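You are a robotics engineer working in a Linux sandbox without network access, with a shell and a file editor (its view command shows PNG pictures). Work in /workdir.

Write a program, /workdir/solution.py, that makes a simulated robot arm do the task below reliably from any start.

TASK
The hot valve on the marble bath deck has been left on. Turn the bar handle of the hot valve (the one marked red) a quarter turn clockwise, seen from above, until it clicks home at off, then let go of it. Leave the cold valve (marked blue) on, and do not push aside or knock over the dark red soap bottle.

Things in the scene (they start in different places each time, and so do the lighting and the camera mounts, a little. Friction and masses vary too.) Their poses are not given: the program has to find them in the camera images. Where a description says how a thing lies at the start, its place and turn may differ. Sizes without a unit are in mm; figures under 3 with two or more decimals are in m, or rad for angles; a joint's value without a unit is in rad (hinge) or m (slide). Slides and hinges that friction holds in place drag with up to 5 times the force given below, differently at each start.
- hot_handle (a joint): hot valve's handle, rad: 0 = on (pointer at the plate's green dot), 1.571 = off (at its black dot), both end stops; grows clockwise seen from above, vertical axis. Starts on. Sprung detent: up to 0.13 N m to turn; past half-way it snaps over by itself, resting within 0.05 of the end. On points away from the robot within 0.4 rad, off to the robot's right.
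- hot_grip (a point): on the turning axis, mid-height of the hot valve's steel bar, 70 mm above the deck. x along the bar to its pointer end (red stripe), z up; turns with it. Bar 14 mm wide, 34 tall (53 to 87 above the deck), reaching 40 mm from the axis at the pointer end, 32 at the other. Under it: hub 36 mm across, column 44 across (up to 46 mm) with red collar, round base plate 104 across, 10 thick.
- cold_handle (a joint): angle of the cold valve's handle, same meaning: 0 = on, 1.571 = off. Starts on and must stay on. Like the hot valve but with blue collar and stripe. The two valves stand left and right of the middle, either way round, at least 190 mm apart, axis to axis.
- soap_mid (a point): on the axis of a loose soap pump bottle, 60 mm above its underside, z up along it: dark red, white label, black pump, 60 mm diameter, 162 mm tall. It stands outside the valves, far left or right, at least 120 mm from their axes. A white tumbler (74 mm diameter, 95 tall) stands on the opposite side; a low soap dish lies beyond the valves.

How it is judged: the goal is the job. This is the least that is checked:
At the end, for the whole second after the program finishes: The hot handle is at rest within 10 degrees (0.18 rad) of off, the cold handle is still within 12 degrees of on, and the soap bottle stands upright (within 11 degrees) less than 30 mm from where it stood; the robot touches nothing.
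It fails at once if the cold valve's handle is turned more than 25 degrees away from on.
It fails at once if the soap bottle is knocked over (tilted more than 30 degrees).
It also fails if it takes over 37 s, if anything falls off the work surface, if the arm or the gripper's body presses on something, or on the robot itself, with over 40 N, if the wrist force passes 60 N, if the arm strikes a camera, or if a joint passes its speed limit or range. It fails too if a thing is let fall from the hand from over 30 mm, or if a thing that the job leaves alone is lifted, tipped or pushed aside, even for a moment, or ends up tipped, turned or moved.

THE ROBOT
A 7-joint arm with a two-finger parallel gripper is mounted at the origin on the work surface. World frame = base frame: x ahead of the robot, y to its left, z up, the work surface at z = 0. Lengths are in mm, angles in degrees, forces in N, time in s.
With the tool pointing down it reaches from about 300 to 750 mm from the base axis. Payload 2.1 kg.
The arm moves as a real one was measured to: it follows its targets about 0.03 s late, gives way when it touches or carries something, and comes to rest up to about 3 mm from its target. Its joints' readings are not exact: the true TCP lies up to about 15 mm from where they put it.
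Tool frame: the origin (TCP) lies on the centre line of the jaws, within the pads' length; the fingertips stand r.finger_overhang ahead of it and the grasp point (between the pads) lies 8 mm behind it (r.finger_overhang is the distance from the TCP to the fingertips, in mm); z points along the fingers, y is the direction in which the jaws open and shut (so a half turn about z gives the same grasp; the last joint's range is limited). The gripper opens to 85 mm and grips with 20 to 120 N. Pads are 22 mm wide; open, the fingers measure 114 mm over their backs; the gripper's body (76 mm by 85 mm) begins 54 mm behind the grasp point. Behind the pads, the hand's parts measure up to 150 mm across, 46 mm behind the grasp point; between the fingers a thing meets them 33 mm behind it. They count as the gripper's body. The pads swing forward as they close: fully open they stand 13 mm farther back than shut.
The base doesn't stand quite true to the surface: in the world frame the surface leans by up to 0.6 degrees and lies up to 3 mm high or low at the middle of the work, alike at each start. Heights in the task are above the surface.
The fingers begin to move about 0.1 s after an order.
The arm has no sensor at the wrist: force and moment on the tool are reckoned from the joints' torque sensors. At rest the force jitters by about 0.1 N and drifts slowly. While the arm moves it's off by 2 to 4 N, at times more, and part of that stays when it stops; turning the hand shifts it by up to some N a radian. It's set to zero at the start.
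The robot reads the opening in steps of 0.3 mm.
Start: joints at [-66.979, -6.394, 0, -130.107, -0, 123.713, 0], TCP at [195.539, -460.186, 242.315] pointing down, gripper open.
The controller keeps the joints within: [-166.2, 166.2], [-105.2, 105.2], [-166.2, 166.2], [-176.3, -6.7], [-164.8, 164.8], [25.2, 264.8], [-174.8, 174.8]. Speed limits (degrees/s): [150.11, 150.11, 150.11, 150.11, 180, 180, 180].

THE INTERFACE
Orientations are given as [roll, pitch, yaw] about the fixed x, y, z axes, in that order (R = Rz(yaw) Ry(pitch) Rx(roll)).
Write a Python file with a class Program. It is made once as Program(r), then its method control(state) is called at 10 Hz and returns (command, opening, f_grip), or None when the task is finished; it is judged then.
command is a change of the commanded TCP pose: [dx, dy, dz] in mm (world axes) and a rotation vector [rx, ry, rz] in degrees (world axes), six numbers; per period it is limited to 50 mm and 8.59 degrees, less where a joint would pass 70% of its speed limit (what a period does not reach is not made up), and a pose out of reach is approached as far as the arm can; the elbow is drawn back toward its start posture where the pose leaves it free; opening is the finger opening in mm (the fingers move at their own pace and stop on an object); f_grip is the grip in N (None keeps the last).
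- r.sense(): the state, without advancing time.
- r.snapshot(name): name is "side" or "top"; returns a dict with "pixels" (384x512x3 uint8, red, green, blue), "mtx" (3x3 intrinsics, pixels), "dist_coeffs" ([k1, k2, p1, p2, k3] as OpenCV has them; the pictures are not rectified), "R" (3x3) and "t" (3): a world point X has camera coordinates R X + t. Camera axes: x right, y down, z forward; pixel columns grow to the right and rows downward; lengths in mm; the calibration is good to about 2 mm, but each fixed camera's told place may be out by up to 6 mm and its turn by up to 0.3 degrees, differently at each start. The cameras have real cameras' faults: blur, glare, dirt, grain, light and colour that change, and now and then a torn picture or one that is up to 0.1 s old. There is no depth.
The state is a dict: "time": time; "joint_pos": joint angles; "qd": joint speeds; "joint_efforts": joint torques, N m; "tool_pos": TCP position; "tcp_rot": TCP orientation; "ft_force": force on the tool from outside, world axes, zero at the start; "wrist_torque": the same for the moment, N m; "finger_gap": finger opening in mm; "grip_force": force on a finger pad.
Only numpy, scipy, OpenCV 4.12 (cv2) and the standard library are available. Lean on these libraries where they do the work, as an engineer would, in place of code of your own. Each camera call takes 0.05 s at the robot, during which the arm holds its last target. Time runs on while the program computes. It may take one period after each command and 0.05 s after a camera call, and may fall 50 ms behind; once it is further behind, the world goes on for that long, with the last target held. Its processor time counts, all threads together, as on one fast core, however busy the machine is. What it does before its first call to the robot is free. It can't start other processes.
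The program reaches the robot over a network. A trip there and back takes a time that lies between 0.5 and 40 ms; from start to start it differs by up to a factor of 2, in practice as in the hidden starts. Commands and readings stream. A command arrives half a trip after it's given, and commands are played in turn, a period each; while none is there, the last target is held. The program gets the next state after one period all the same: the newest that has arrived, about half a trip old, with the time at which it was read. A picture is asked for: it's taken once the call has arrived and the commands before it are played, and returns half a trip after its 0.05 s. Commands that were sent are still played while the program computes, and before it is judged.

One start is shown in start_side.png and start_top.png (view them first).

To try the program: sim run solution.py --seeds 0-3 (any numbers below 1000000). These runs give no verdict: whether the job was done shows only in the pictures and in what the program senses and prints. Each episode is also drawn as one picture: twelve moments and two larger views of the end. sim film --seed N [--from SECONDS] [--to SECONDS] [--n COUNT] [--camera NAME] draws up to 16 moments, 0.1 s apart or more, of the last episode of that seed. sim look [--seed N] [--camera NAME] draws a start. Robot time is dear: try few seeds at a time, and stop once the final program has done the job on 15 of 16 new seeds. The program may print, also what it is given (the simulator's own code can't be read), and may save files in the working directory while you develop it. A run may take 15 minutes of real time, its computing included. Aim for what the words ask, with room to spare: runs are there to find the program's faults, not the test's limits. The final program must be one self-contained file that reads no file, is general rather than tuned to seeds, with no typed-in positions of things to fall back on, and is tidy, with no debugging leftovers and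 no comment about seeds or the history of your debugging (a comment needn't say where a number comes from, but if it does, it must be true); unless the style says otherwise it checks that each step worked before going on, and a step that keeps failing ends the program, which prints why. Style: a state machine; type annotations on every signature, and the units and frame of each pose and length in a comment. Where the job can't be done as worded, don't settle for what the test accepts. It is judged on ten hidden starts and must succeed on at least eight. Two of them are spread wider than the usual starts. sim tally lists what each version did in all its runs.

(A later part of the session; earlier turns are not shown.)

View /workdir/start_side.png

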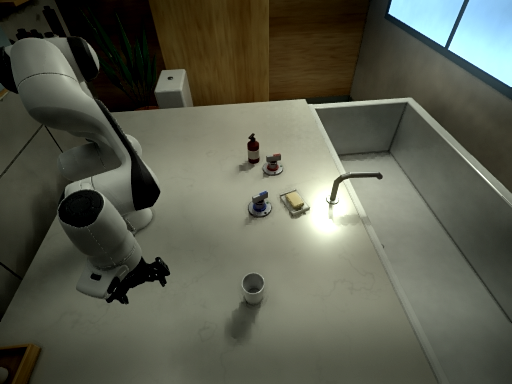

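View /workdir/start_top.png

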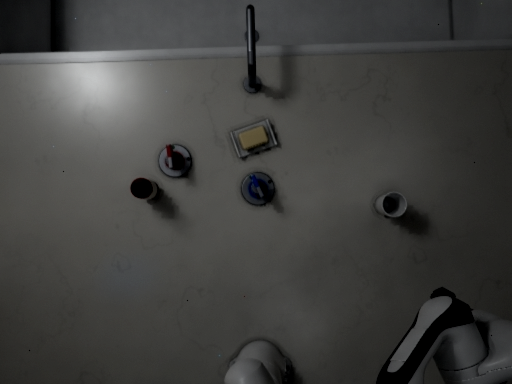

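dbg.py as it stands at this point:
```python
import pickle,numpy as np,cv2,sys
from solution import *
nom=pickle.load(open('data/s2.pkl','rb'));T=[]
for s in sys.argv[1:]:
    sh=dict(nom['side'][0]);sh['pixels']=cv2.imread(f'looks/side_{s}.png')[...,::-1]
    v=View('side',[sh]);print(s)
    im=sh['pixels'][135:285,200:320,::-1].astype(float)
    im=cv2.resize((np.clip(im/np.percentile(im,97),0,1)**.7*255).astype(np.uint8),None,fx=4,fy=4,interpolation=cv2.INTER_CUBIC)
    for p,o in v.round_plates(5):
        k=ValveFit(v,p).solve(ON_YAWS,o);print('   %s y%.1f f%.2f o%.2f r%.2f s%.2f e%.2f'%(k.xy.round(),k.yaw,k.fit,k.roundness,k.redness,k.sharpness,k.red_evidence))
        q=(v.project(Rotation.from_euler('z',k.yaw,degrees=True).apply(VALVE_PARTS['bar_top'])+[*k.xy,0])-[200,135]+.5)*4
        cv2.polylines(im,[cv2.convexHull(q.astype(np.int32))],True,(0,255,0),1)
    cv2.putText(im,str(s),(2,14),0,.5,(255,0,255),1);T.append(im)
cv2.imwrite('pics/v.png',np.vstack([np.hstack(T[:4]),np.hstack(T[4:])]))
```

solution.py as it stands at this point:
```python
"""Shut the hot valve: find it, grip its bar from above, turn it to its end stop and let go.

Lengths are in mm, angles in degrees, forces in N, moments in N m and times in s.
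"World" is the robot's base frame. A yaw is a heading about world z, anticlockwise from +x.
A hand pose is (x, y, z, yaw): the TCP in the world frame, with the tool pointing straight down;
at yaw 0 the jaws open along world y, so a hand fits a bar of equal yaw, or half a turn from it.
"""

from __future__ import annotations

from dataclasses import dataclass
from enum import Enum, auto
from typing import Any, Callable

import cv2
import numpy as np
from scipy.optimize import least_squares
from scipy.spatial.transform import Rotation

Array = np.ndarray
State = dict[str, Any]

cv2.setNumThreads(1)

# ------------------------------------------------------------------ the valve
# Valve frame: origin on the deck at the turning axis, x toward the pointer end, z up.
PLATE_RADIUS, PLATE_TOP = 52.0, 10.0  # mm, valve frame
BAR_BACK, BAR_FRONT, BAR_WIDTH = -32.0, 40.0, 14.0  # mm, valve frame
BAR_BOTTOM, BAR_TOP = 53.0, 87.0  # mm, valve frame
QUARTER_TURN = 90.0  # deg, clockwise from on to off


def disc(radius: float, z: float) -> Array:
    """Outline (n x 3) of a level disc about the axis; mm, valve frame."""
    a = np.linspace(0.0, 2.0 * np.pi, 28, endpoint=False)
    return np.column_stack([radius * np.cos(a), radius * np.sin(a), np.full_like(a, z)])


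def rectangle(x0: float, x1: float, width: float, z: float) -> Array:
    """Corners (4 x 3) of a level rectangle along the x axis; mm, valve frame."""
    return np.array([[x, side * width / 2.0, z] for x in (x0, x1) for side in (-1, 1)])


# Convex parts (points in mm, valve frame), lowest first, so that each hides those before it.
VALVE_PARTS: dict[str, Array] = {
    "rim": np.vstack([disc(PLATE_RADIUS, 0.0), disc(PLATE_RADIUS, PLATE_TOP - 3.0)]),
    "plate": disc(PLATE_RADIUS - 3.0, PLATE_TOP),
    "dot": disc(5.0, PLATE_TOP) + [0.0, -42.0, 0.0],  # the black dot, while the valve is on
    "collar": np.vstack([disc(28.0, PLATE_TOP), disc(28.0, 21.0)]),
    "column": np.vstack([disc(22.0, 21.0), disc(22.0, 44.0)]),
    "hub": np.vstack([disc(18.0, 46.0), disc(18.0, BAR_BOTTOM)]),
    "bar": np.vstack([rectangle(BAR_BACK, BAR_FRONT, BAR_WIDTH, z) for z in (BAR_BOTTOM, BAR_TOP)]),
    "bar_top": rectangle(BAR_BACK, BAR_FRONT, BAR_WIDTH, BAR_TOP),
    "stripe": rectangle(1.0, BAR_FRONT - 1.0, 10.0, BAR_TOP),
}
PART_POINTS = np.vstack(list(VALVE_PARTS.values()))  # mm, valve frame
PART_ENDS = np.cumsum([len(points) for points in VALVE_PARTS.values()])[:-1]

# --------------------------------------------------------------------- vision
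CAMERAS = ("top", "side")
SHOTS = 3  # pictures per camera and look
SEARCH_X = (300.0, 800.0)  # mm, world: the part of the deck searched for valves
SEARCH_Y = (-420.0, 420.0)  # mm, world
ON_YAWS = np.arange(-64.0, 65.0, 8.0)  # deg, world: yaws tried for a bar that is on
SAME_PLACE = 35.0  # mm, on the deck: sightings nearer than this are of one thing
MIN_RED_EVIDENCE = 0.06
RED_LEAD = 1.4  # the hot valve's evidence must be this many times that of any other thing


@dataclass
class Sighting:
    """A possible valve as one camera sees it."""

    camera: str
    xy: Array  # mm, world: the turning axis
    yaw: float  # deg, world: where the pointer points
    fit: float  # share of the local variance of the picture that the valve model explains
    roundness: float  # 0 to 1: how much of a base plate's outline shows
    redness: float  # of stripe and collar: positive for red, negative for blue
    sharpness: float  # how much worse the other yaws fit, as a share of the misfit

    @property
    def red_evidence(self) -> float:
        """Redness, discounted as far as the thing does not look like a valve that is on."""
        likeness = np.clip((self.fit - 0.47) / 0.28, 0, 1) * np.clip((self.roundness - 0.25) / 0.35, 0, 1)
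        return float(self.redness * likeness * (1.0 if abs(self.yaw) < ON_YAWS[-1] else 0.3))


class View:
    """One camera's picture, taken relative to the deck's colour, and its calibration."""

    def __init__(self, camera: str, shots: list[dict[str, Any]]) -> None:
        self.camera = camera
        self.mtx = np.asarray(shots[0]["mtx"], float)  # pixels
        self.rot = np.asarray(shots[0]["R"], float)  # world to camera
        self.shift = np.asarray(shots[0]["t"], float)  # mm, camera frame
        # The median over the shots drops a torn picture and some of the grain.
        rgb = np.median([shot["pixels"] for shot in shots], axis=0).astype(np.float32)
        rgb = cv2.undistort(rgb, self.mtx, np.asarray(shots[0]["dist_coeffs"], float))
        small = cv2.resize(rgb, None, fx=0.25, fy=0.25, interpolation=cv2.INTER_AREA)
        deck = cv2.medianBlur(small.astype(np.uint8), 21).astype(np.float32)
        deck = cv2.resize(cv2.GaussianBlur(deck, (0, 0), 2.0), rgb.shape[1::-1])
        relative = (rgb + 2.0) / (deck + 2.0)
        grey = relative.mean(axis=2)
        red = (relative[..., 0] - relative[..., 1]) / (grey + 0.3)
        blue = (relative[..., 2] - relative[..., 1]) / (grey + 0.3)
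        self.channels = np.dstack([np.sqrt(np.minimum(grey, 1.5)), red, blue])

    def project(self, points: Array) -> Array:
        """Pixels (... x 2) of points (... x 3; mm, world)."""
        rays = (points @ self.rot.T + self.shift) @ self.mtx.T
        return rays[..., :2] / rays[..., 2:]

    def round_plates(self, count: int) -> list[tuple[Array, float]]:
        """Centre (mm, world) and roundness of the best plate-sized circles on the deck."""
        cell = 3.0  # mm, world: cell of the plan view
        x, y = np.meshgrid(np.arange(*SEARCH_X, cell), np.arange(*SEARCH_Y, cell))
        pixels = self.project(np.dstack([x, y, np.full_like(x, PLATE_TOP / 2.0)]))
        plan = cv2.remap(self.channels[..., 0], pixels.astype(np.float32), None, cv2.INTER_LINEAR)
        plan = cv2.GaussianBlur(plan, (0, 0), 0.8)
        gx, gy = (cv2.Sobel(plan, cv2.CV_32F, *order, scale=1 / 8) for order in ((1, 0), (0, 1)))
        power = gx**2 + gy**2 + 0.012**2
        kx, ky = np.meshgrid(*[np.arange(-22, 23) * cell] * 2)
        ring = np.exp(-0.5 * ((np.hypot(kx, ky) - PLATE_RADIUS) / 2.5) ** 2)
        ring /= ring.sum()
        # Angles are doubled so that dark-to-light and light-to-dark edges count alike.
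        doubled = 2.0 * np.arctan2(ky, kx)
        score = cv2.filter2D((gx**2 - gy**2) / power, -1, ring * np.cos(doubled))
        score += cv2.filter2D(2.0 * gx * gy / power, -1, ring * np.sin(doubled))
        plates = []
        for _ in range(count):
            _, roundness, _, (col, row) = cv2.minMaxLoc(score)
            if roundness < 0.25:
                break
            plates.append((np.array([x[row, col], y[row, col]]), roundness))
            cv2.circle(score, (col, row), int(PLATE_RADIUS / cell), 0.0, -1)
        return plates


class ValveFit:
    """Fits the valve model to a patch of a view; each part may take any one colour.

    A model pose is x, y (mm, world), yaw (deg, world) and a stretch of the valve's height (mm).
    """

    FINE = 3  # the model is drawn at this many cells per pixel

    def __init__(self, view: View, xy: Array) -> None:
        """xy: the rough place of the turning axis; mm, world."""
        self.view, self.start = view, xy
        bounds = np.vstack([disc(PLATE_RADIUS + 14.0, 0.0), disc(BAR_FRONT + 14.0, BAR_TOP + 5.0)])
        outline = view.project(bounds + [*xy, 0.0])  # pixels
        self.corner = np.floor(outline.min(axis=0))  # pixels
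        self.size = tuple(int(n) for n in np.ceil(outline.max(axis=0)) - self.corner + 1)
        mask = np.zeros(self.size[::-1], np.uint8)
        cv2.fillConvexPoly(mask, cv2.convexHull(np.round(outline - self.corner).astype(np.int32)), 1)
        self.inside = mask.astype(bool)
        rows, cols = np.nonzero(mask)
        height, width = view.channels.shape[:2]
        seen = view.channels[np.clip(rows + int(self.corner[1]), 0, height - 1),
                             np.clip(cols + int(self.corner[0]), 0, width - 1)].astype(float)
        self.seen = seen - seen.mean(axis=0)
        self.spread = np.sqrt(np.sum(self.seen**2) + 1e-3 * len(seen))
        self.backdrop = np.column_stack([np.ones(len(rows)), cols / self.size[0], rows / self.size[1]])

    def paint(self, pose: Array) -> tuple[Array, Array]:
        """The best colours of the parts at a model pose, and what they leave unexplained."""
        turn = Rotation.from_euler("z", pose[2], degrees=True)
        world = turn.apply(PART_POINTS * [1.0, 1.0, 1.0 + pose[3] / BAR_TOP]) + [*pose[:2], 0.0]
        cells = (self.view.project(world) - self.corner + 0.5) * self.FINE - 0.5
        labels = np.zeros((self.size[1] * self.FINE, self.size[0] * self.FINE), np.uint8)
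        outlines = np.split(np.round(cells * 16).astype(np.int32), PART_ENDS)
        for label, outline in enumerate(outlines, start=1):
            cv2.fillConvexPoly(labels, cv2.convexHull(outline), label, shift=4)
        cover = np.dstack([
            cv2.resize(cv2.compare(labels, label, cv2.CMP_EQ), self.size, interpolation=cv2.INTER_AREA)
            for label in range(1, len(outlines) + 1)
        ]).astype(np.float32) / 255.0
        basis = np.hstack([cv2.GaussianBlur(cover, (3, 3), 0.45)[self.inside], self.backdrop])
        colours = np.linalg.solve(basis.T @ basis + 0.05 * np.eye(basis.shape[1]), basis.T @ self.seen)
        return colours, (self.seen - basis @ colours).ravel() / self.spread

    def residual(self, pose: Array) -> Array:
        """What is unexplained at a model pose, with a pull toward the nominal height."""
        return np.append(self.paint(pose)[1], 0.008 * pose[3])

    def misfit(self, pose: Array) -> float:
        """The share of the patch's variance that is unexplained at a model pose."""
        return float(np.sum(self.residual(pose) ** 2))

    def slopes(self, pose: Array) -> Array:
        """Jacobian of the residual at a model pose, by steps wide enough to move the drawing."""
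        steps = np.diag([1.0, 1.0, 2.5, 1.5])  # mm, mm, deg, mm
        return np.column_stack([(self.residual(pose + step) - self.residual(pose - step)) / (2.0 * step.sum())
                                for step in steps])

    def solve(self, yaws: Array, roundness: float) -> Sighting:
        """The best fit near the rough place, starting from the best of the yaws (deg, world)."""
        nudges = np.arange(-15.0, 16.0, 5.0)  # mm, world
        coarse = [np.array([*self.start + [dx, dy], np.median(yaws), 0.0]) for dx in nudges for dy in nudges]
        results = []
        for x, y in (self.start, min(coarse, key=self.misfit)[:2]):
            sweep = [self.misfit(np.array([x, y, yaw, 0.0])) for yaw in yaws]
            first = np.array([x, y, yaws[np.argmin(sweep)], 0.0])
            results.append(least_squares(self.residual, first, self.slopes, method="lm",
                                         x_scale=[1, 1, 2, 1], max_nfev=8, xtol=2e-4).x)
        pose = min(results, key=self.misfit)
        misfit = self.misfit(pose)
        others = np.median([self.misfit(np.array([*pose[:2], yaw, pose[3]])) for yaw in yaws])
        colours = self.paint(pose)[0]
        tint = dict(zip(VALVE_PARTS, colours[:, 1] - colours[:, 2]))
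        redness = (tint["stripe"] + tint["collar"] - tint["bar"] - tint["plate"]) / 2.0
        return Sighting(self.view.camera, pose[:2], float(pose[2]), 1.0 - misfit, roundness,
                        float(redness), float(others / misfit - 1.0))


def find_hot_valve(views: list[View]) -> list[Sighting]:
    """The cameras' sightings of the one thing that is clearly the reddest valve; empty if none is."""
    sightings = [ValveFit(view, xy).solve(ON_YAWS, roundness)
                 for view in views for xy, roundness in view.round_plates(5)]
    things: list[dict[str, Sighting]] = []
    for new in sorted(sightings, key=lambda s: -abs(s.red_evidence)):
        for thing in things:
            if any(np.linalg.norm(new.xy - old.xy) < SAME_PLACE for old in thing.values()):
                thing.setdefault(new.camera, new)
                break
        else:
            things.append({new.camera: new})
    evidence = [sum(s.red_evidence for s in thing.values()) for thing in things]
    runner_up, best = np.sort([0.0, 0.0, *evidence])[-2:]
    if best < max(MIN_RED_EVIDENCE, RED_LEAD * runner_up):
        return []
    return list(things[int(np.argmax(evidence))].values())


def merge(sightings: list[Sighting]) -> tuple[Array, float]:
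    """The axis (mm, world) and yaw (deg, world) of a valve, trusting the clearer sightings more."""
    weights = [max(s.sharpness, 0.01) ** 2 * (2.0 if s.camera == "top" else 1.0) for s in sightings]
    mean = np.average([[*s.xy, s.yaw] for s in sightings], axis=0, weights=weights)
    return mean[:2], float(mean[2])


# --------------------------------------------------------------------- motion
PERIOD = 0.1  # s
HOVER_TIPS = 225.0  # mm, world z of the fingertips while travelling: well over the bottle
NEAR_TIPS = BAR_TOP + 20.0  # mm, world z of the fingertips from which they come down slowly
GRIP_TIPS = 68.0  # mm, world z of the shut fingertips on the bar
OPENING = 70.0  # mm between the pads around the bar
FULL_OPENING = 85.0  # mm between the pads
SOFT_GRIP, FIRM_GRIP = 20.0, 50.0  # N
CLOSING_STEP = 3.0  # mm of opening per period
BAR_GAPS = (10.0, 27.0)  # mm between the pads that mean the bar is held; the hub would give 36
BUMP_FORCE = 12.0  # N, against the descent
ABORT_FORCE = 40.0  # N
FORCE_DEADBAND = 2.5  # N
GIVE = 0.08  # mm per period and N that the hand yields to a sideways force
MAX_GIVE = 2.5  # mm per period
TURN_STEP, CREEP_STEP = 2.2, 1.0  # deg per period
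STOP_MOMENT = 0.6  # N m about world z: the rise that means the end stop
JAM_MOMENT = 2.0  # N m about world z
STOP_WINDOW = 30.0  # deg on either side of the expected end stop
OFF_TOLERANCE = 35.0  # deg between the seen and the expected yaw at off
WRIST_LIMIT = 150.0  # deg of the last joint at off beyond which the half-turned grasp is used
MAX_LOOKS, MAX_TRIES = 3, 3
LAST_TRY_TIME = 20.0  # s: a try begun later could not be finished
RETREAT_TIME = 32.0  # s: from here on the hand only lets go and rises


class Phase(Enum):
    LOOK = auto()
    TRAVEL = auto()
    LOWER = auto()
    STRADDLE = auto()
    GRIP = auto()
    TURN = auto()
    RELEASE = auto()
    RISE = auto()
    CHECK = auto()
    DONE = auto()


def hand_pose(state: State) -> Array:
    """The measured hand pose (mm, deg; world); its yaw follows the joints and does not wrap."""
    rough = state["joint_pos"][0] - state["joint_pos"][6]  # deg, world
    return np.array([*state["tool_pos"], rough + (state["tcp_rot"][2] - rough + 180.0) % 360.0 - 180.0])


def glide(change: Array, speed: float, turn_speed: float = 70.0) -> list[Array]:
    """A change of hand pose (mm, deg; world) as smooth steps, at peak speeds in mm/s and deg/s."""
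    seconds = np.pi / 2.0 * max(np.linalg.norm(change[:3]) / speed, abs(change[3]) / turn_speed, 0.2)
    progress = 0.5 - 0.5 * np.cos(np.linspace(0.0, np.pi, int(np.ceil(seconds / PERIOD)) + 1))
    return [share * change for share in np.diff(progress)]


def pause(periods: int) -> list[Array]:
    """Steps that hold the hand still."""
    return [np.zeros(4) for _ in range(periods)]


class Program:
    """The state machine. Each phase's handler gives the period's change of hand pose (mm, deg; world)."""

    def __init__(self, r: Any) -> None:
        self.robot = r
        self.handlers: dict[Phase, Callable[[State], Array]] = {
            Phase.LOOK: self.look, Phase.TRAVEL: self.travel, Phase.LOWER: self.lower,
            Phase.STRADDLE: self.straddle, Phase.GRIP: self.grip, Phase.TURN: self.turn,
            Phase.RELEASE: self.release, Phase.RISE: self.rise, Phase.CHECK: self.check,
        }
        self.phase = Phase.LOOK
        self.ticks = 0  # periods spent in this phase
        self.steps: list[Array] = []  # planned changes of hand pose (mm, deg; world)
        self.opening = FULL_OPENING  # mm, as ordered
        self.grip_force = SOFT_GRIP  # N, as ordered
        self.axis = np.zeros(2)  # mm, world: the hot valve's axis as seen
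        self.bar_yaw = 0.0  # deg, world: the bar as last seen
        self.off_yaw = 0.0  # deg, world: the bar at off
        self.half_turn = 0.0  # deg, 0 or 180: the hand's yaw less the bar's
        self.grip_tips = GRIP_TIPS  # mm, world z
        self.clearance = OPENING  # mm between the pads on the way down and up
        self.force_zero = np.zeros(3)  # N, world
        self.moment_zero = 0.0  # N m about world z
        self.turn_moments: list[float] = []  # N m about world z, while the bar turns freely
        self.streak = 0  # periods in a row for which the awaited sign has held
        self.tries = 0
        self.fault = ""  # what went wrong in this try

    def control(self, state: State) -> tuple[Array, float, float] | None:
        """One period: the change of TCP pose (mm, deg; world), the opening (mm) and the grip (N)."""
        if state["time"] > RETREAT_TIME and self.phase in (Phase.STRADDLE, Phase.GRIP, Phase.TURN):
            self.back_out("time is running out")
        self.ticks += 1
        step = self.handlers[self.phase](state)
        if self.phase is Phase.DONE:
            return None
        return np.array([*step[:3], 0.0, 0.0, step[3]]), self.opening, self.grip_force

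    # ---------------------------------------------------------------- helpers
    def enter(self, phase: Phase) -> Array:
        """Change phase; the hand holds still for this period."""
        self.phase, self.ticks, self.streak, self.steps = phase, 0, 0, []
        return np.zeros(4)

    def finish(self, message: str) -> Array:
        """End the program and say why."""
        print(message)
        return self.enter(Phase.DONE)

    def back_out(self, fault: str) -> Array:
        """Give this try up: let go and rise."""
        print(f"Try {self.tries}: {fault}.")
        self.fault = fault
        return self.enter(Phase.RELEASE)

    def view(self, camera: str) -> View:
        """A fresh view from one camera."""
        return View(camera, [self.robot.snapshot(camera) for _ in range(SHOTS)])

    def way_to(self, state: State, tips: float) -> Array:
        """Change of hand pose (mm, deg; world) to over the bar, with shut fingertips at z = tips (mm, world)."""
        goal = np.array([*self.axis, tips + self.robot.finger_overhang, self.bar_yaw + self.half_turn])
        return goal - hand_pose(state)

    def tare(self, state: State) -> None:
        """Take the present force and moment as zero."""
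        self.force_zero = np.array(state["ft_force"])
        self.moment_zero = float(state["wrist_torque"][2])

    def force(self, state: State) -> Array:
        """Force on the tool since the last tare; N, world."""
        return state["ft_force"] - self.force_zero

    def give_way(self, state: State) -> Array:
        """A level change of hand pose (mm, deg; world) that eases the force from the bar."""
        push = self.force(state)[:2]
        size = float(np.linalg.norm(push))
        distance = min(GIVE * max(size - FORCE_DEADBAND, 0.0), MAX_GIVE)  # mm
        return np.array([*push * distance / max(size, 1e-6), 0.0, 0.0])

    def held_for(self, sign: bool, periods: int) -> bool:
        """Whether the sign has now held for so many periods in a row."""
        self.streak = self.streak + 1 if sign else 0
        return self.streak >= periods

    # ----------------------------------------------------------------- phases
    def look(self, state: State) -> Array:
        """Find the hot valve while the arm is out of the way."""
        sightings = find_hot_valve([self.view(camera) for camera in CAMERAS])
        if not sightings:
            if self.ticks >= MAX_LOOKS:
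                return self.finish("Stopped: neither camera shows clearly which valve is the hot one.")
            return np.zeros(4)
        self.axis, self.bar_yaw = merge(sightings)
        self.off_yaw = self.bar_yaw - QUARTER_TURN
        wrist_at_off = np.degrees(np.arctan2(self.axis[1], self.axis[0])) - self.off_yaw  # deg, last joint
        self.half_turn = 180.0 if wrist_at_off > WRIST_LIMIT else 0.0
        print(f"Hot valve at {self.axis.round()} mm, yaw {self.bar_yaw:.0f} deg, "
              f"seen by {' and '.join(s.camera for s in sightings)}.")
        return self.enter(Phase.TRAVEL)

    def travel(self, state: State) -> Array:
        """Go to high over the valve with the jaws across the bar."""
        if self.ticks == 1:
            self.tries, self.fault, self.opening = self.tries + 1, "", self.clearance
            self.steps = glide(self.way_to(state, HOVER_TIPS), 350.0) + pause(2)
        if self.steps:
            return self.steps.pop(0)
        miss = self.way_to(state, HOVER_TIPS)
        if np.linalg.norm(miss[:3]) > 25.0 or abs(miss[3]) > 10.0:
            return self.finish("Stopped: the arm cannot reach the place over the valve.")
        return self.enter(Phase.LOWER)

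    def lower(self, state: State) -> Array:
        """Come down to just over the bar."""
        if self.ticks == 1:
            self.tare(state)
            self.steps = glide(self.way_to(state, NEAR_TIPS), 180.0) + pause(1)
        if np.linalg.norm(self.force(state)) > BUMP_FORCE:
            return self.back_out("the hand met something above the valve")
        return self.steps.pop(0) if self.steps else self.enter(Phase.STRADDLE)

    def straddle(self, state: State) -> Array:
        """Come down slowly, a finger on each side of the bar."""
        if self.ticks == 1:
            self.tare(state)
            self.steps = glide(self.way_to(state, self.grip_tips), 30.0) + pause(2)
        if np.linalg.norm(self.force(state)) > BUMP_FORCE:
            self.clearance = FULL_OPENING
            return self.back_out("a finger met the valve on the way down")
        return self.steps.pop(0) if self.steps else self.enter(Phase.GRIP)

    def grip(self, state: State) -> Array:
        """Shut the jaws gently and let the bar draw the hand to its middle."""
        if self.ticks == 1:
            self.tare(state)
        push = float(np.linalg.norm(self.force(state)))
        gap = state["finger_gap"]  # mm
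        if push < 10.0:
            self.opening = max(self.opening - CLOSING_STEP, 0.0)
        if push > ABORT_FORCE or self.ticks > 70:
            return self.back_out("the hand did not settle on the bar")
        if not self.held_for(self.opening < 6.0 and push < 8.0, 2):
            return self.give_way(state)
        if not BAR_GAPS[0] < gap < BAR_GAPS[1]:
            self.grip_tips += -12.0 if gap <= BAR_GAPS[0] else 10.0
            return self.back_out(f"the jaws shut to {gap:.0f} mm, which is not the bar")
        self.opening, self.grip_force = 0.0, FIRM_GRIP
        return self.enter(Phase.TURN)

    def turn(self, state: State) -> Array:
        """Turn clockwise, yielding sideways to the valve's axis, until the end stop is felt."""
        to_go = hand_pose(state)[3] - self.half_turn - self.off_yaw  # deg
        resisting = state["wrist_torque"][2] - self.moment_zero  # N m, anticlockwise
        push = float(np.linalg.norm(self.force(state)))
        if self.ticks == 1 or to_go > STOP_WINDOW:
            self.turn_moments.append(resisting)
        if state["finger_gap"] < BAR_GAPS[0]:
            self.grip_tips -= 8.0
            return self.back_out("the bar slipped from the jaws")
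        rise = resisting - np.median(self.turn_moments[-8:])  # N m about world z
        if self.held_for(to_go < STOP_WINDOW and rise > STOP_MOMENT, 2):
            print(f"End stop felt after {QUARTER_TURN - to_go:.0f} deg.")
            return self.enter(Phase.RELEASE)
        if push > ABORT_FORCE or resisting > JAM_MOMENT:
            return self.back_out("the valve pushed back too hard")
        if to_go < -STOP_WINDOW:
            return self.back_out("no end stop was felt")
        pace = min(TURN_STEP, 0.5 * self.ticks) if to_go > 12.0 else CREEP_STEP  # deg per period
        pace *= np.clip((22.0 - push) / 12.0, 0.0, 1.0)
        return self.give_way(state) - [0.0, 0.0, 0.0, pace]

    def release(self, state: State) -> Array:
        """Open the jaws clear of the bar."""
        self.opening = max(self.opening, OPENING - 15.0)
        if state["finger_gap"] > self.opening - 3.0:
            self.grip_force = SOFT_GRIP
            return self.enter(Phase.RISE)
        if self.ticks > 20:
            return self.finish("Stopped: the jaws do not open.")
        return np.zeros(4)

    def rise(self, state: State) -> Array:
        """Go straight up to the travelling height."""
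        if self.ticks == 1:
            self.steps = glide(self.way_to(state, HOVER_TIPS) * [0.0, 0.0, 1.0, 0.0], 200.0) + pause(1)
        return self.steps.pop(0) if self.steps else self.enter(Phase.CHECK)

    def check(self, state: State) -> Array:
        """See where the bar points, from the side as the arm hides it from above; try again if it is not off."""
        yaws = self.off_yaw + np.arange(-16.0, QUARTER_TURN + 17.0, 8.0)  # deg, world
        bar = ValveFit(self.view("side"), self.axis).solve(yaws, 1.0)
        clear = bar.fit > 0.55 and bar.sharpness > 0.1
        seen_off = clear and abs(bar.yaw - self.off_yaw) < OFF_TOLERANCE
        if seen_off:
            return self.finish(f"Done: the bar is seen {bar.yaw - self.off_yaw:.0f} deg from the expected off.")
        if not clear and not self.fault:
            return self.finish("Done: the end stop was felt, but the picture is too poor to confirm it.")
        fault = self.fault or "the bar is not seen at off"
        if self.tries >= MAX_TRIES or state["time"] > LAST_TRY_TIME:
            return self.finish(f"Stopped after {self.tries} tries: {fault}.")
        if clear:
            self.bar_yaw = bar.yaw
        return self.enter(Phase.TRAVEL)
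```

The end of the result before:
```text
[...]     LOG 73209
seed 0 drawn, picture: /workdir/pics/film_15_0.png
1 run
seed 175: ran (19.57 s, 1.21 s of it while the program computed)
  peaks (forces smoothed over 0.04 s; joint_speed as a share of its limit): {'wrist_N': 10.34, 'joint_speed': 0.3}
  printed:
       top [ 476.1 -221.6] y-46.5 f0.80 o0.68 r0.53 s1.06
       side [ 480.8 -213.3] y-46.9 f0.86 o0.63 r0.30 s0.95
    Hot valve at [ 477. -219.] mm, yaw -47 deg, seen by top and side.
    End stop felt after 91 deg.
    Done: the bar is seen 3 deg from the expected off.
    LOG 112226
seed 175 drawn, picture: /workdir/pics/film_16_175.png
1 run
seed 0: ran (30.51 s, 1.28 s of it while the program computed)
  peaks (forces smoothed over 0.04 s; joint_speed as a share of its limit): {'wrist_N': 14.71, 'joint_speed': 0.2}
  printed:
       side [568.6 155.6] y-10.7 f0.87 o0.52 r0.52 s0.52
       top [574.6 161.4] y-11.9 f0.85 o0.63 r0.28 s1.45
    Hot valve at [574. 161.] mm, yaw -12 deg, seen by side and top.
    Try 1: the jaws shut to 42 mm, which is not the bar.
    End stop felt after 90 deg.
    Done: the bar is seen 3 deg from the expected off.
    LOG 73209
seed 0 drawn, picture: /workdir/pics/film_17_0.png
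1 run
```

```bash
cd /workdir; sed -i 's/^GRIP_TIPS = 68.0 /GRIP_TIPS = 70.0 /' solution.py; sed -n '/- motion/,$p' solution.py; awk 'length>120' solution.py; sim run solution.py --seeds 1000-1007
```

```text
# --------------------------------------------------------------------- motion
PERIOD = 0.1  # s
HOVER_TIPS = 225.0  # mm, world z of the fingertips while travelling: well over the bottle
NEAR_TIPS = BAR_TOP + 20.0  # mm, world z of the fingertips from which they come down slowly
GRIP_TIPS = 70.0  # mm, world z of the shut fingertips on the bar
OPENING = 70.0  # mm between the pads around the bar
FULL_OPENING = 85.0  # mm between the pads
SOFT_GRIP, FIRM_GRIP = 20.0, 50.0  # N
CLOSING_STEP = 3.0  # mm of opening per period
BAR_GAPS = (10.0, 27.0)  # mm between the pads that mean the bar is held; the hub would give 36
BUMP_FORCE = 12.0  # N, against the descent
ABORT_FORCE = 40.0  # N
FORCE_DEADBAND = 2.5  # N
GIVE = 0.08  # mm per period and N that the hand yields to a sideways force
MAX_GIVE = 2.5  # mm per period
TURN_STEP, CREEP_STEP = 2.2, 1.0  # deg per period
STOP_MOMENT = 0.6  # N m about world z: the rise that means the end stop
JAM_MOMENT = 2.0  # N m about world z
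STOP_WINDOW = 30.0  # deg on either side of the expected end stop
OFF_TOLERANCE = 35.0  # deg between the seen and the expected yaw at off
WRIST_LIMIT = 150.0  # deg of the last joint at off beyond which the half-turned grasp is used
MAX_LOOKS, MAX_TRIES = 3, 3
LAST_TRY_TIME = 20.0  # s: a try begun later could not be finished
RETREAT_TIME = 32.0  # s: from here on the hand only lets go and rises


class Phase(Enum):
    LOOK = auto()
    TRAVEL = auto()
    LOWER = auto()
    STRADDLE = auto()
    GRIP = auto()
    TURN = auto()
    RELEASE = auto()
    RISE = auto()
    CHECK = auto()
    DONE = auto()


def hand_pose(state: State) -> Array:
    """The measured hand pose (mm, deg; world); its yaw follows the joints and does not wrap."""
    rough = state["joint_pos"][0] - state["joint_pos"][6]  # deg, world
    return np.array([*state["tool_pos"], rough + (state["tcp_rot"][2] - rough + 180.0) % 360.0 - 180.0])


def glide(change: Array, speed: float, turn_speed: float = 70.0) -> list[Array]:
    """A change of hand pose (mm, deg; world) as smooth steps, at peak speeds in mm/s and deg/s."""
    seconds = np.pi / 2.0 * max(np.linalg.norm(change[:3]) / speed, abs(change[3]) / turn_speed, 0.2)
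    progress = 0.5 - 0.5 * np.cos(np.linspace(0.0, np.pi, int(np.ceil(seconds / PERIOD)) + 1))
    return [share * change for share in np.diff(progress)]


def pause(periods: int) -> list[Array]:
    """Steps that hold the hand still."""
    return [np.zeros(4) for _ in range(periods)]


class Program:
    """The state machine. Each phase's handler gives the period's change of hand pose (mm, deg; world)."""

    def __init__(self, r: Any) -> None:
        self.robot = r
        self.handlers: dict[Phase, Callable[[State], Array]] = {
            Phase.LOOK: self.look, Phase.TRAVEL: self.travel, Phase.LOWER: self.lower,
            Phase.STRADDLE: self.straddle, Phase.GRIP: self.grip, Phase.TURN: self.turn,
            Phase.RELEASE: self.release, Phase.RISE: self.rise, Phase.CHECK: self.check,
        }
        self.phase = Phase.LOOK
        self.ticks = 0  # periods spent in this phase
        self.steps: list[Array] = []  # planned changes of hand pose (mm, deg; world)
        self.opening = FULL_OPENING  # mm, as ordered
        self.grip_force = SOFT_GRIP  # N, as ordered
        self.axis = np.zeros(2)  # mm, world: the hot valve's axis as seen
        self.bar_yaw = 0.0  # deg, world: the bar as last seen
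        self.off_yaw = 0.0  # deg, world: the bar at off
        self.half_turn = 0.0  # deg, 0 or 180: the hand's yaw less the bar's
        self.grip_tips = GRIP_TIPS  # mm, world z
        self.clearance = OPENING  # mm between the pads on the way down and up
        self.force_zero = np.zeros(3)  # N, world
        self.moment_zero = 0.0  # N m about world z
        self.turn_moments: list[float] = []  # N m about world z, while the bar turns freely
        self.streak = 0  # periods in a row for which the awaited sign has held
        self.tries = 0
        self.fault = ""  # what went wrong in this try

    def control(self, state: State) -> tuple[Array, float, float] | None:
        """One period: the change of TCP pose (mm, deg; world), the opening (mm) and the grip (N)."""
        if state["time"] > RETREAT_TIME and self.phase in (Phase.STRADDLE, Phase.GRIP, Phase.TURN):
            self.back_out("time is running out")
        self.ticks += 1
        step = self.handlers[self.phase](state)
        if self.phase is Phase.DONE:
            return None
        return np.array([*step[:3], 0.0, 0.0, step[3]]), self.opening, self.grip_force

    # ---------------------------------------------------------------- helpers
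    def enter(self, phase: Phase) -> Array:
        """Change phase; the hand holds still for this period."""
        self.phase, self.ticks, self.streak, self.steps = phase, 0, 0, []
        return np.zeros(4)

    def finish(self, message: str) -> Array:
        """End the program and say why."""
        print(message)
        return self.enter(Phase.DONE)

    def back_out(self, fault: str) -> Array:
        """Give this try up: let go and rise."""
        print(f"Try {self.tries}: {fault}.")
        self.fault = fault
        return self.enter(Phase.RELEASE)

    def view(self, camera: str) -> View:
        """A fresh view from one camera."""
        return View(camera, [self.robot.snapshot(camera) for _ in range(SHOTS)])

    def way_to(self, state: State, tips: float) -> Array:
        """Change of hand pose (mm, deg; world) to over the bar, with shut fingertips at z = tips (mm, world)."""
        goal = np.array([*self.axis, tips + self.robot.finger_overhang, self.bar_yaw + self.half_turn])
        return goal - hand_pose(state)

    def tare(self, state: State) -> None:
        """Take the present force and moment as zero."""
        self.force_zero = np.array(state["ft_force"])
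        self.moment_zero = float(state["wrist_torque"][2])

    def force(self, state: State) -> Array:
        """Force on the tool since the last tare; N, world."""
        return state["ft_force"] - self.force_zero

    def give_way(self, state: State) -> Array:
        """A level change of hand pose (mm, deg; world) that eases the force from the bar."""
        push = self.force(state)[:2]
        size = float(np.linalg.norm(push))
        distance = min(GIVE * max(size - FORCE_DEADBAND, 0.0), MAX_GIVE)  # mm
        return np.array([*push * distance / max(size, 1e-6), 0.0, 0.0])

    def held_for(self, sign: bool, periods: int) -> bool:
        """Whether the sign has now held for so many periods in a row."""
        self.streak = self.streak + 1 if sign else 0
        return self.streak >= periods

    # ----------------------------------------------------------------- phases
    def look(self, state: State) -> Array:
        """Find the hot valve while the arm is out of the way."""
        sightings = find_hot_valve([self.view(camera) for camera in CAMERAS])
        if not sightings:
            if self.ticks >= MAX_LOOKS:
                return self.finish("Stopped: neither camera shows clearly which valve is the hot one.")
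            return np.zeros(4)
        self.axis, self.bar_yaw = merge(sightings)
        self.off_yaw = self.bar_yaw - QUARTER_TURN
        wrist_at_off = np.degrees(np.arctan2(self.axis[1], self.axis[0])) - self.off_yaw  # deg, last joint
        self.half_turn = 180.0 if wrist_at_off > WRIST_LIMIT else 0.0
        print(f"Hot valve at {self.axis.round()} mm, yaw {self.bar_yaw:.0f} deg, "
              f"seen by {' and '.join(s.camera for s in sightings)}.")
        return self.enter(Phase.TRAVEL)

    def travel(self, state: State) -> Array:
        """Go to high over the valve with the jaws across the bar."""
        if self.ticks == 1:
            self.tries, self.fault, self.opening = self.tries + 1, "", self.clearance
            self.steps = glide(self.way_to(state, HOVER_TIPS), 350.0) + pause(2)
        if self.steps:
            return self.steps.pop(0)
        miss = self.way_to(state, HOVER_TIPS)
        if np.linalg.norm(miss[:3]) > 25.0 or abs(miss[3]) > 10.0:
            return self.finish("Stopped: the arm cannot reach the place over the valve.")
        return self.enter(Phase.LOWER)

    def lower(self, state: State) -> Array:
        """Come down to just over the bar."""
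        if self.ticks == 1:
            self.tare(state)
            self.steps = glide(self.way_to(state, NEAR_TIPS), 180.0) + pause(1)
        if np.linalg.norm(self.force(state)) > BUMP_FORCE:
            return self.back_out("the hand met something above the valve")
        return self.steps.pop(0) if self.steps else self.enter(Phase.STRADDLE)

    def straddle(self, state: State) -> Array:
        """Come down slowly, a finger on each side of the bar."""
        if self.ticks == 1:
            self.tare(state)
            self.steps = glide(self.way_to(state, self.grip_tips), 30.0) + pause(2)
        if np.linalg.norm(self.force(state)) > BUMP_FORCE:
            self.clearance = FULL_OPENING
            return self.back_out("a finger met the valve on the way down")
        return self.steps.pop(0) if self.steps else self.enter(Phase.GRIP)

    def grip(self, state: State) -> Array:
        """Shut the jaws gently and let the bar draw the hand to its middle."""
        if self.ticks == 1:
            self.tare(state)
        push = float(np.linalg.norm(self.force(state)))
        gap = state["finger_gap"]  # mm
        if push < 10.0:
            self.opening = max(self.opening - CLOSING_STEP, 0.0)
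        if push > ABORT_FORCE or self.ticks > 70:
            return self.back_out("the hand did not settle on the bar")
        if not self.held_for(self.opening < 6.0 and push < 8.0, 2):
            return self.give_way(state)
        if not BAR_GAPS[0] < gap < BAR_GAPS[1]:
            self.grip_tips += -12.0 if gap <= BAR_GAPS[0] else 10.0
            return self.back_out(f"the jaws shut to {gap:.0f} mm, which is not the bar")
        self.opening, self.grip_force = 0.0, FIRM_GRIP
        return self.enter(Phase.TURN)

    def turn(self, state: State) -> Array:
        """Turn clockwise, yielding sideways to the valve's axis, until the end stop is felt."""
        to_go = hand_pose(state)[3] - self.half_turn - self.off_yaw  # deg
        resisting = state["wrist_torque"][2] - self.moment_zero  # N m, anticlockwise
        push = float(np.linalg.norm(self.force(state)))
        if self.ticks == 1 or to_go > STOP_WINDOW:
            self.turn_moments.append(resisting)
        if state["finger_gap"] < BAR_GAPS[0]:
            self.grip_tips -= 8.0
            return self.back_out("the bar slipped from the jaws")
        rise = resisting - np.median(self.turn_moments[-8:])  # N m about world z
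        if self.held_for(to_go < STOP_WINDOW and rise > STOP_MOMENT, 2):
            print(f"End stop felt after {QUARTER_TURN - to_go:.0f} deg.")
            return self.enter(Phase.RELEASE)
        if push > ABORT_FORCE or resisting > JAM_MOMENT:
            return self.back_out("the valve pushed back too hard")
        if to_go < -STOP_WINDOW:
            return self.back_out("no end stop was felt")
        pace = min(TURN_STEP, 0.5 * self.ticks) if to_go > 12.0 else CREEP_STEP  # deg per period
        pace *= np.clip((22.0 - push) / 12.0, 0.0, 1.0)
        return self.give_way(state) - [0.0, 0.0, 0.0, pace]

    def release(self, state: State) -> Array:
        """Open the jaws clear of the bar."""
        self.opening = max(self.opening, OPENING - 15.0)
        if state["finger_gap"] > self.opening - 3.0:
            self.grip_force = SOFT_GRIP
            return self.enter(Phase.RISE)
        if self.ticks > 20:
            return self.finish("Stopped: the jaws do not open.")
        return np.zeros(4)

    def rise(self, state: State) -> Array:
        """Go straight up to the travelling height."""
        if self.ticks == 1:
            self.steps = glide(self.way_to(state, HOVER_TIPS) * [0.0, 0.0, 1.0, 0.0], 200.0) + pause(1)
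        return self.steps.pop(0) if self.steps else self.enter(Phase.CHECK)

    def check(self, state: State) -> Array:
        """See where the bar points, from the side as the arm hides it from above; try again if it is not off."""
        yaws = self.off_yaw + np.arange(-16.0, QUARTER_TURN + 17.0, 8.0)  # deg, world
        bar = ValveFit(self.view("side"), self.axis).solve(yaws, 1.0)
        clear = bar.fit > 0.55 and bar.sharpness > 0.1
        seen_off = clear and abs(bar.yaw - self.off_yaw) < OFF_TOLERANCE
        if seen_off:
            return self.finish(f"Done: the bar is seen {bar.yaw - self.off_yaw:.0f} deg from the expected off.")
        if not clear and not self.fault:
            return self.finish("Done: the end stop was felt, but the picture is too poor to confirm it.")
        fault = self.fault or "the bar is not seen at off"
        if self.tries >= MAX_TRIES or state["time"] > LAST_TRY_TIME:
            return self.finish(f"Stopped after {self.tries} tries: {fault}.")
        if clear:
            self.bar_yaw = bar.yaw
        return self.enter(Phase.TRAVEL)
seed 1000: ran (18.47 s, 1.2 s of it while the program computed)
  peaks (forces smoothed over 0.04 s; joint_speed as a share of its limit): {'wrist_N': 5.62, 'joint_speed': 0.21}
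  printed:
    Hot valve at [472. -57.] mm, yaw 6 deg, seen by side and top.
    End stop felt after 91 deg.
    Done: the bar is seen -1 deg from the expected off.
seed 1001: ran (18.92 s, 1.15 s of it while the program computed)
  peaks (forces smoothed over 0.04 s; joint_speed as a share of its limit): {'wrist_N': 11.92, 'joint_speed': 0.21}
  printed:
    Hot valve at [495.  71.] mm, yaw -10 deg, seen by side and top.
    End stop felt after 88 deg.
    Done: the bar is seen 3 deg from the expected off.
seed 1002: ran (18.57 s, 1.11 s of it while the program computed)
  peaks (forces smoothed over 0.04 s; joint_speed as a share of its limit): {'wrist_N': 11.04, 'joint_speed': 0.18}
  printed:
    Hot valve at [545. -38.] mm, yaw -9 deg, seen by side and top.
    End stop felt after 88 deg.
    Done: the bar is seen 2 deg from the expected off.
seed 1003: ran (17.93 s, 0.37 s of it while the program computed)
  peaks (forces smoothed over 0.04 s; joint_speed as a share of its limit): {'wrist_N': 9.9, 'joint_speed': 0.25}
  printed:
    Hot valve at [434. 124.] mm, yaw -1 deg, seen by side.
    End stop felt after 87 deg.
    Done: the bar is seen 0 deg from the expected off.
seed 1004: ran (20.47 s, 1.2 s of it while the program computed)
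  peaks (forces smoothed over 0.04 s; joint_speed as a share of its limit): {'wrist_N': 13.64, 'joint_speed': 0.21}
  printed:
    Hot valve at [551. 175.] mm, yaw 4 deg, seen by top and side.
    End stop felt after 91 deg.
    Done: the bar is seen -3 deg from the expected off.
seed 1005: ran (19.06 s, 0.98 s of it while the program computed)
  peaks (forces smoothed over 0.04 s; joint_speed as a share of its limit): {'wrist_N': 7.94, 'joint_speed': 0.25}
  printed:
    Hot valve at [452. 190.] mm, yaw 1 deg, seen by side and top.
    End stop felt after 89 deg.
    Done: the bar is seen 3 deg from the expected off.
seed 1006: ran (18.28 s, 1.2 s of it while the program computed)
  peaks (forces smoothed over 0.04 s; joint_speed as a share of its limit): {'wrist_N': 9.02, 'joint_speed': 0.2}
  printed:
    Hot valve at [ 605. -119.] mm, yaw -13 deg, seen by top and side.
    End stop felt after 86 deg.
    Done: the bar is seen 3 deg from the expected off.
seed 1007: ran (18.41 s, 1.04 s of it while the program computed)
  peaks (forces smoothed over 0.04 s; joint_speed as a share of its limit): {'wrist_N': 8.75, 'joint_speed': 0.21}
  printed:
    Hot valve at [636. -81.] mm, yaw 5 deg, seen by top and side.
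    End stop felt after 86 deg.
    Done: the bar is seen 1 deg from the expected off.
seed 1000 drawn, picture: /workdir/pics/film_25_1000.png
seed 1001 drawn, picture: /workdir/pics/film_25_1001.png
seed 1002 drawn, picture: /workdir/pics/film_25_1002.png
seed 1003 drawn, picture: /workdir/pics/film_25_1003.png
seed 1004 drawn, picture: /workdir/pics/film_25_1004.png
seed 1005 drawn, picture: /workdir/pics/film_25_1005.png
seed 1006 drawn, picture: /workdir/pics/film_25_1006.png
seed 1007 drawn, picture: /workdir/pics/film_25_1007.png
8 run
```

```bash
cd /workdir; sed -i 's/on the way down and up$/on the way down/' solution.py; sim run solution.py --seeds 1008-1015 | grep -v drawn; sim tally; python3 - <<'E'
import cv2,glob,numpy as np
T=[]
for s in range(1000,1016):
    im=cv2.imread(glob.glob(f'pics/film_*_{s}.png')[0])
    end=cv2.resize(im[795:1035,830:1010],None,fx=1.8,fy=1.8,interpolation=cv2.INTER_CUBIC)
    st=cv2.resize(im[60:180,115:205],None,fx=1.8,fy=1.8,interpolation=cv2.INTER_CUBIC)
    t=np.hstack([np.vstack([st,st*0]),end]);cv2.putText(t,str(s),(5,260),0,.8,(255,255,255),2);T.append(t)
cv2.imwrite('pics/v.png',np.vstack([np.hstack(T[i:i+4]) for i in range(0,16,4)]))
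E
```

View /workdir/pics/v.png

```text
seed 1008: ran (18.74 s, 1.18 s of it while the program computed)
  peaks (forces smoothed over 0.04 s; joint_speed as a share of its limit): {'wrist_N': 5.12, 'joint_speed': 0.28}
  printed:
    Hot valve at [ 675. -206.] mm, yaw 12 deg, seen by side and top.
    End stop felt after 90 deg.
    Done: the bar is seen -2 deg from the expected off.
seed 1009: ran (19.07 s, 1.09 s of it while the program computed)
  peaks (forces smoothed over 0.04 s; joint_speed as a share of its limit): {'wrist_N': 12.11, 'joint_speed': 0.21}
  printed:
    Hot valve at [480. 130.] mm, yaw -31 deg, seen by top and side.
    End stop felt after 90 deg.
    Done: the bar is seen 6 deg from the expected off.
seed 1010: ran (17.75 s, 1.07 s of it while the program computed)
  peaks (forces smoothed over 0.04 s; joint_speed as a share of its limit): {'wrist_N': 12.58, 'joint_speed': 0.18}
  printed:
    Hot valve at [ 454. -215.] mm, yaw 4 deg, seen by side.
    End stop felt after 90 deg.
    Done: the bar is seen 1 deg from the expected off.
seed 1011: ran (17.61 s, 1.13 s of it while the program computed)
  peaks (forces smoothed over 0.04 s; joint_speed as a share of its limit): {'wrist_N': 6.21, 'joint_speed': 0.17}
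  printed:
    Hot valve at [ 427. -205.] mm, yaw -33 deg, seen by side and top.
    End stop felt after 88 deg.
    Done: the bar is seen 2 deg from the expected off.
seed 1012: ran (19.59 s, 1.22 s of it while the program computed)
  peaks (forces smoothed over 0.04 s; joint_speed as a share of its limit): {'wrist_N': 5.37, 'joint_speed': 0.2}
  printed:
    Hot valve at [587. 139.] mm, yaw 11 deg, seen by side and top.
    End stop felt after 90 deg.
    Done: the bar is seen -2 deg from the expected off.
seed 1013: ran (18.42 s, 1.14 s of it while the program computed)
  peaks (forces smoothed over 0.04 s; joint_speed as a share of its limit): {'wrist_N': 7.39, 'joint_speed': 0.23}
  printed:
    Hot valve at [432.  38.] mm, yaw -3 deg, seen by side and top.
    End stop felt after 88 deg.
    Done: the bar is seen 4 deg from the expected off.
seed 1014: ran (17.93 s, 1.16 s of it while the program computed)
  peaks (forces smoothed over 0.04 s; joint_speed as a share of its limit): {'wrist_N': 8.69, 'joint_speed': 0.17}
  printed:
    Hot valve at [ 439. -233.] mm, yaw 2 deg, seen by top and side.
    End stop felt after 91 deg.
    Done: the bar is seen -2 deg from the expected off.
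seed 1015: ran (18.25 s, 1.17 s of it while the program computed)
  peaks (forces smoothed over 0.04 s; joint_speed as a share of its limit): {'wrist_N': 10.11, 'joint_speed': 0.18}
  printed:
    Hot valve at [ 519. -131.] mm, yaw 3 deg, seen by top and side.
    End stop felt after 89 deg.
    Done: the bar is seen 2 deg from the expected off.
8 run
version 1, cap.py: 3 runs, on seeds 0-2; peak wrist force 0 N, highest fall 0 mm, largest shift of a thing to be left alone 0 mm
version 2, cap.py: 5 runs, on seeds 106,112-113,116,129; peak wrist force 0 N, highest fall 0 mm, largest shift of a thing to be left alone 0 mm
version 3, dev.py: 1 runs, on seeds 0; peak wrist force 4 N, highest fall 0 mm, largest shift of a thing to be left alone 0 mm
version 4, dev.py: 5 runs, on seeds 129,133,175-176,197; peak wrist force 15 N, highest fall 0 mm, largest shift of a thing to be left alone 0 mm
version 5, dev.py: 1 runs, on seeds 0; peak wrist force 19 N, highest fall 0 mm, largest shift of a thing to be left alone 0 mm
version 6, dev.py: 1 runs, on seeds 175; peak wrist force 10 N, highest fall 0 mm, largest shift of a thing to be left alone 0 mm
version 7, dev.py: 1 runs, on seeds 0; peak wrist force 15 N, highest fall 0 mm, largest shift of a thing to be left alone 0 mm
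version 8, solution.py: 8 runs, on seeds 1000-1007; peak wrist force 14 N, highest fall 0 mm, largest shift of a thing to be left alone 0 mm
version 9, solution.py as it stands: 8 runs, on seeds 1008-1015; peak wrist force 13 N, highest fall 0 mm, largest shift of a thing to be left alone 0 mm
```

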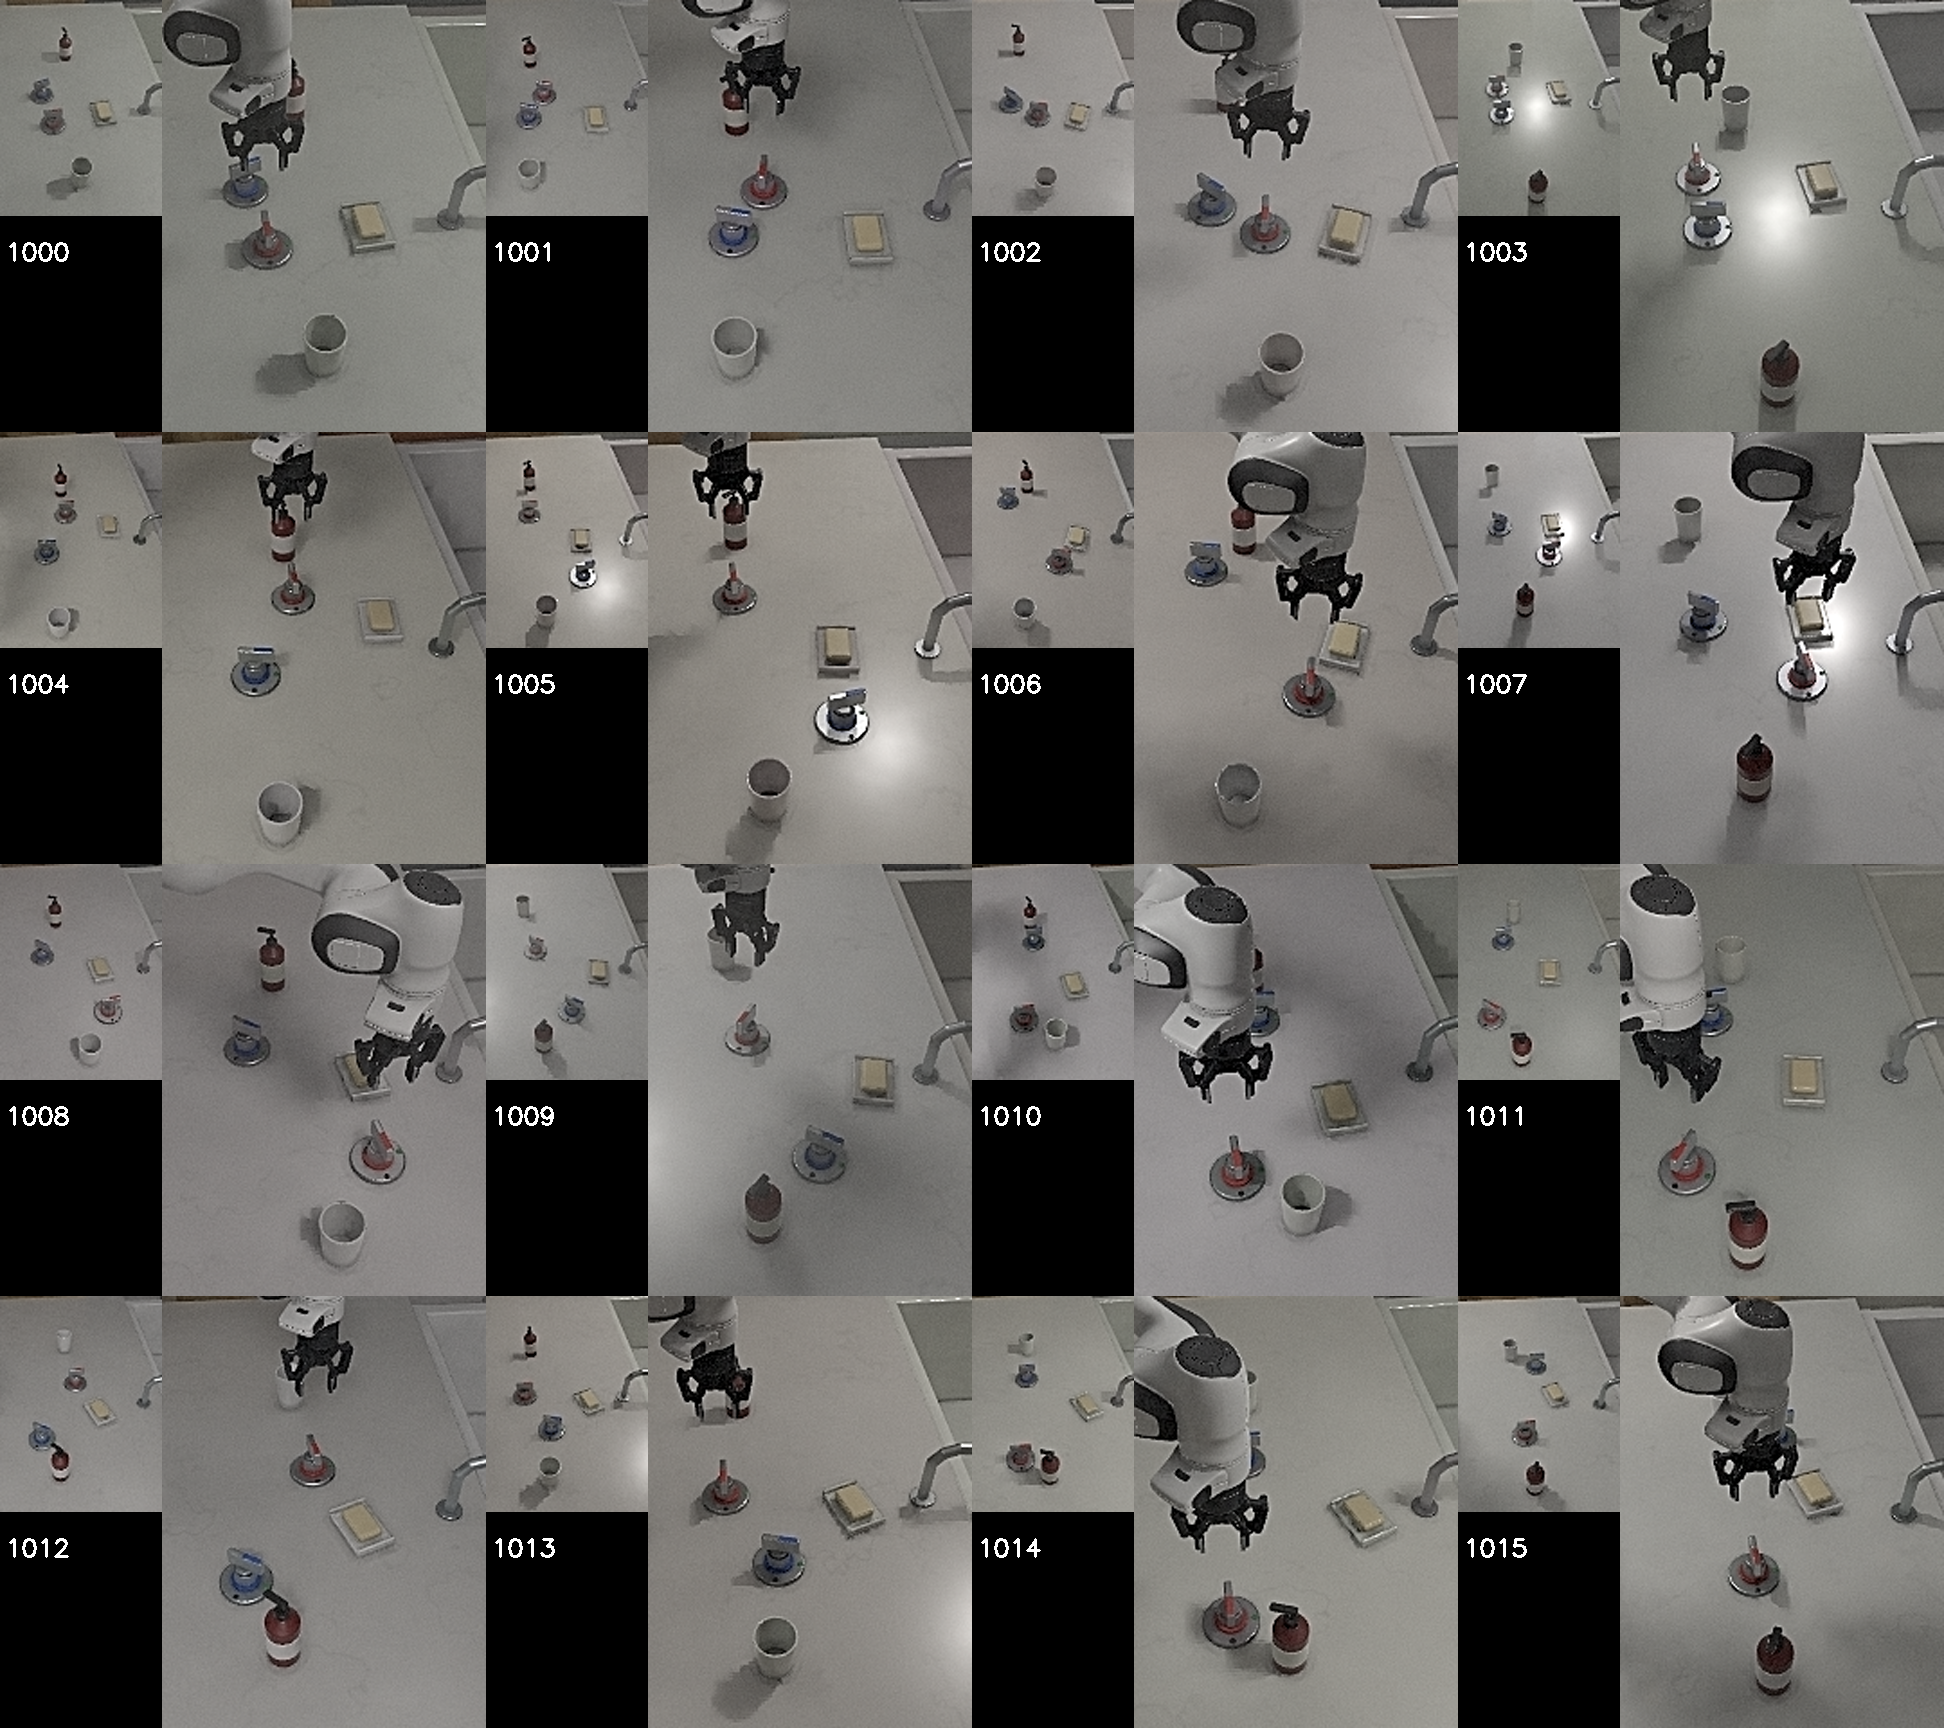

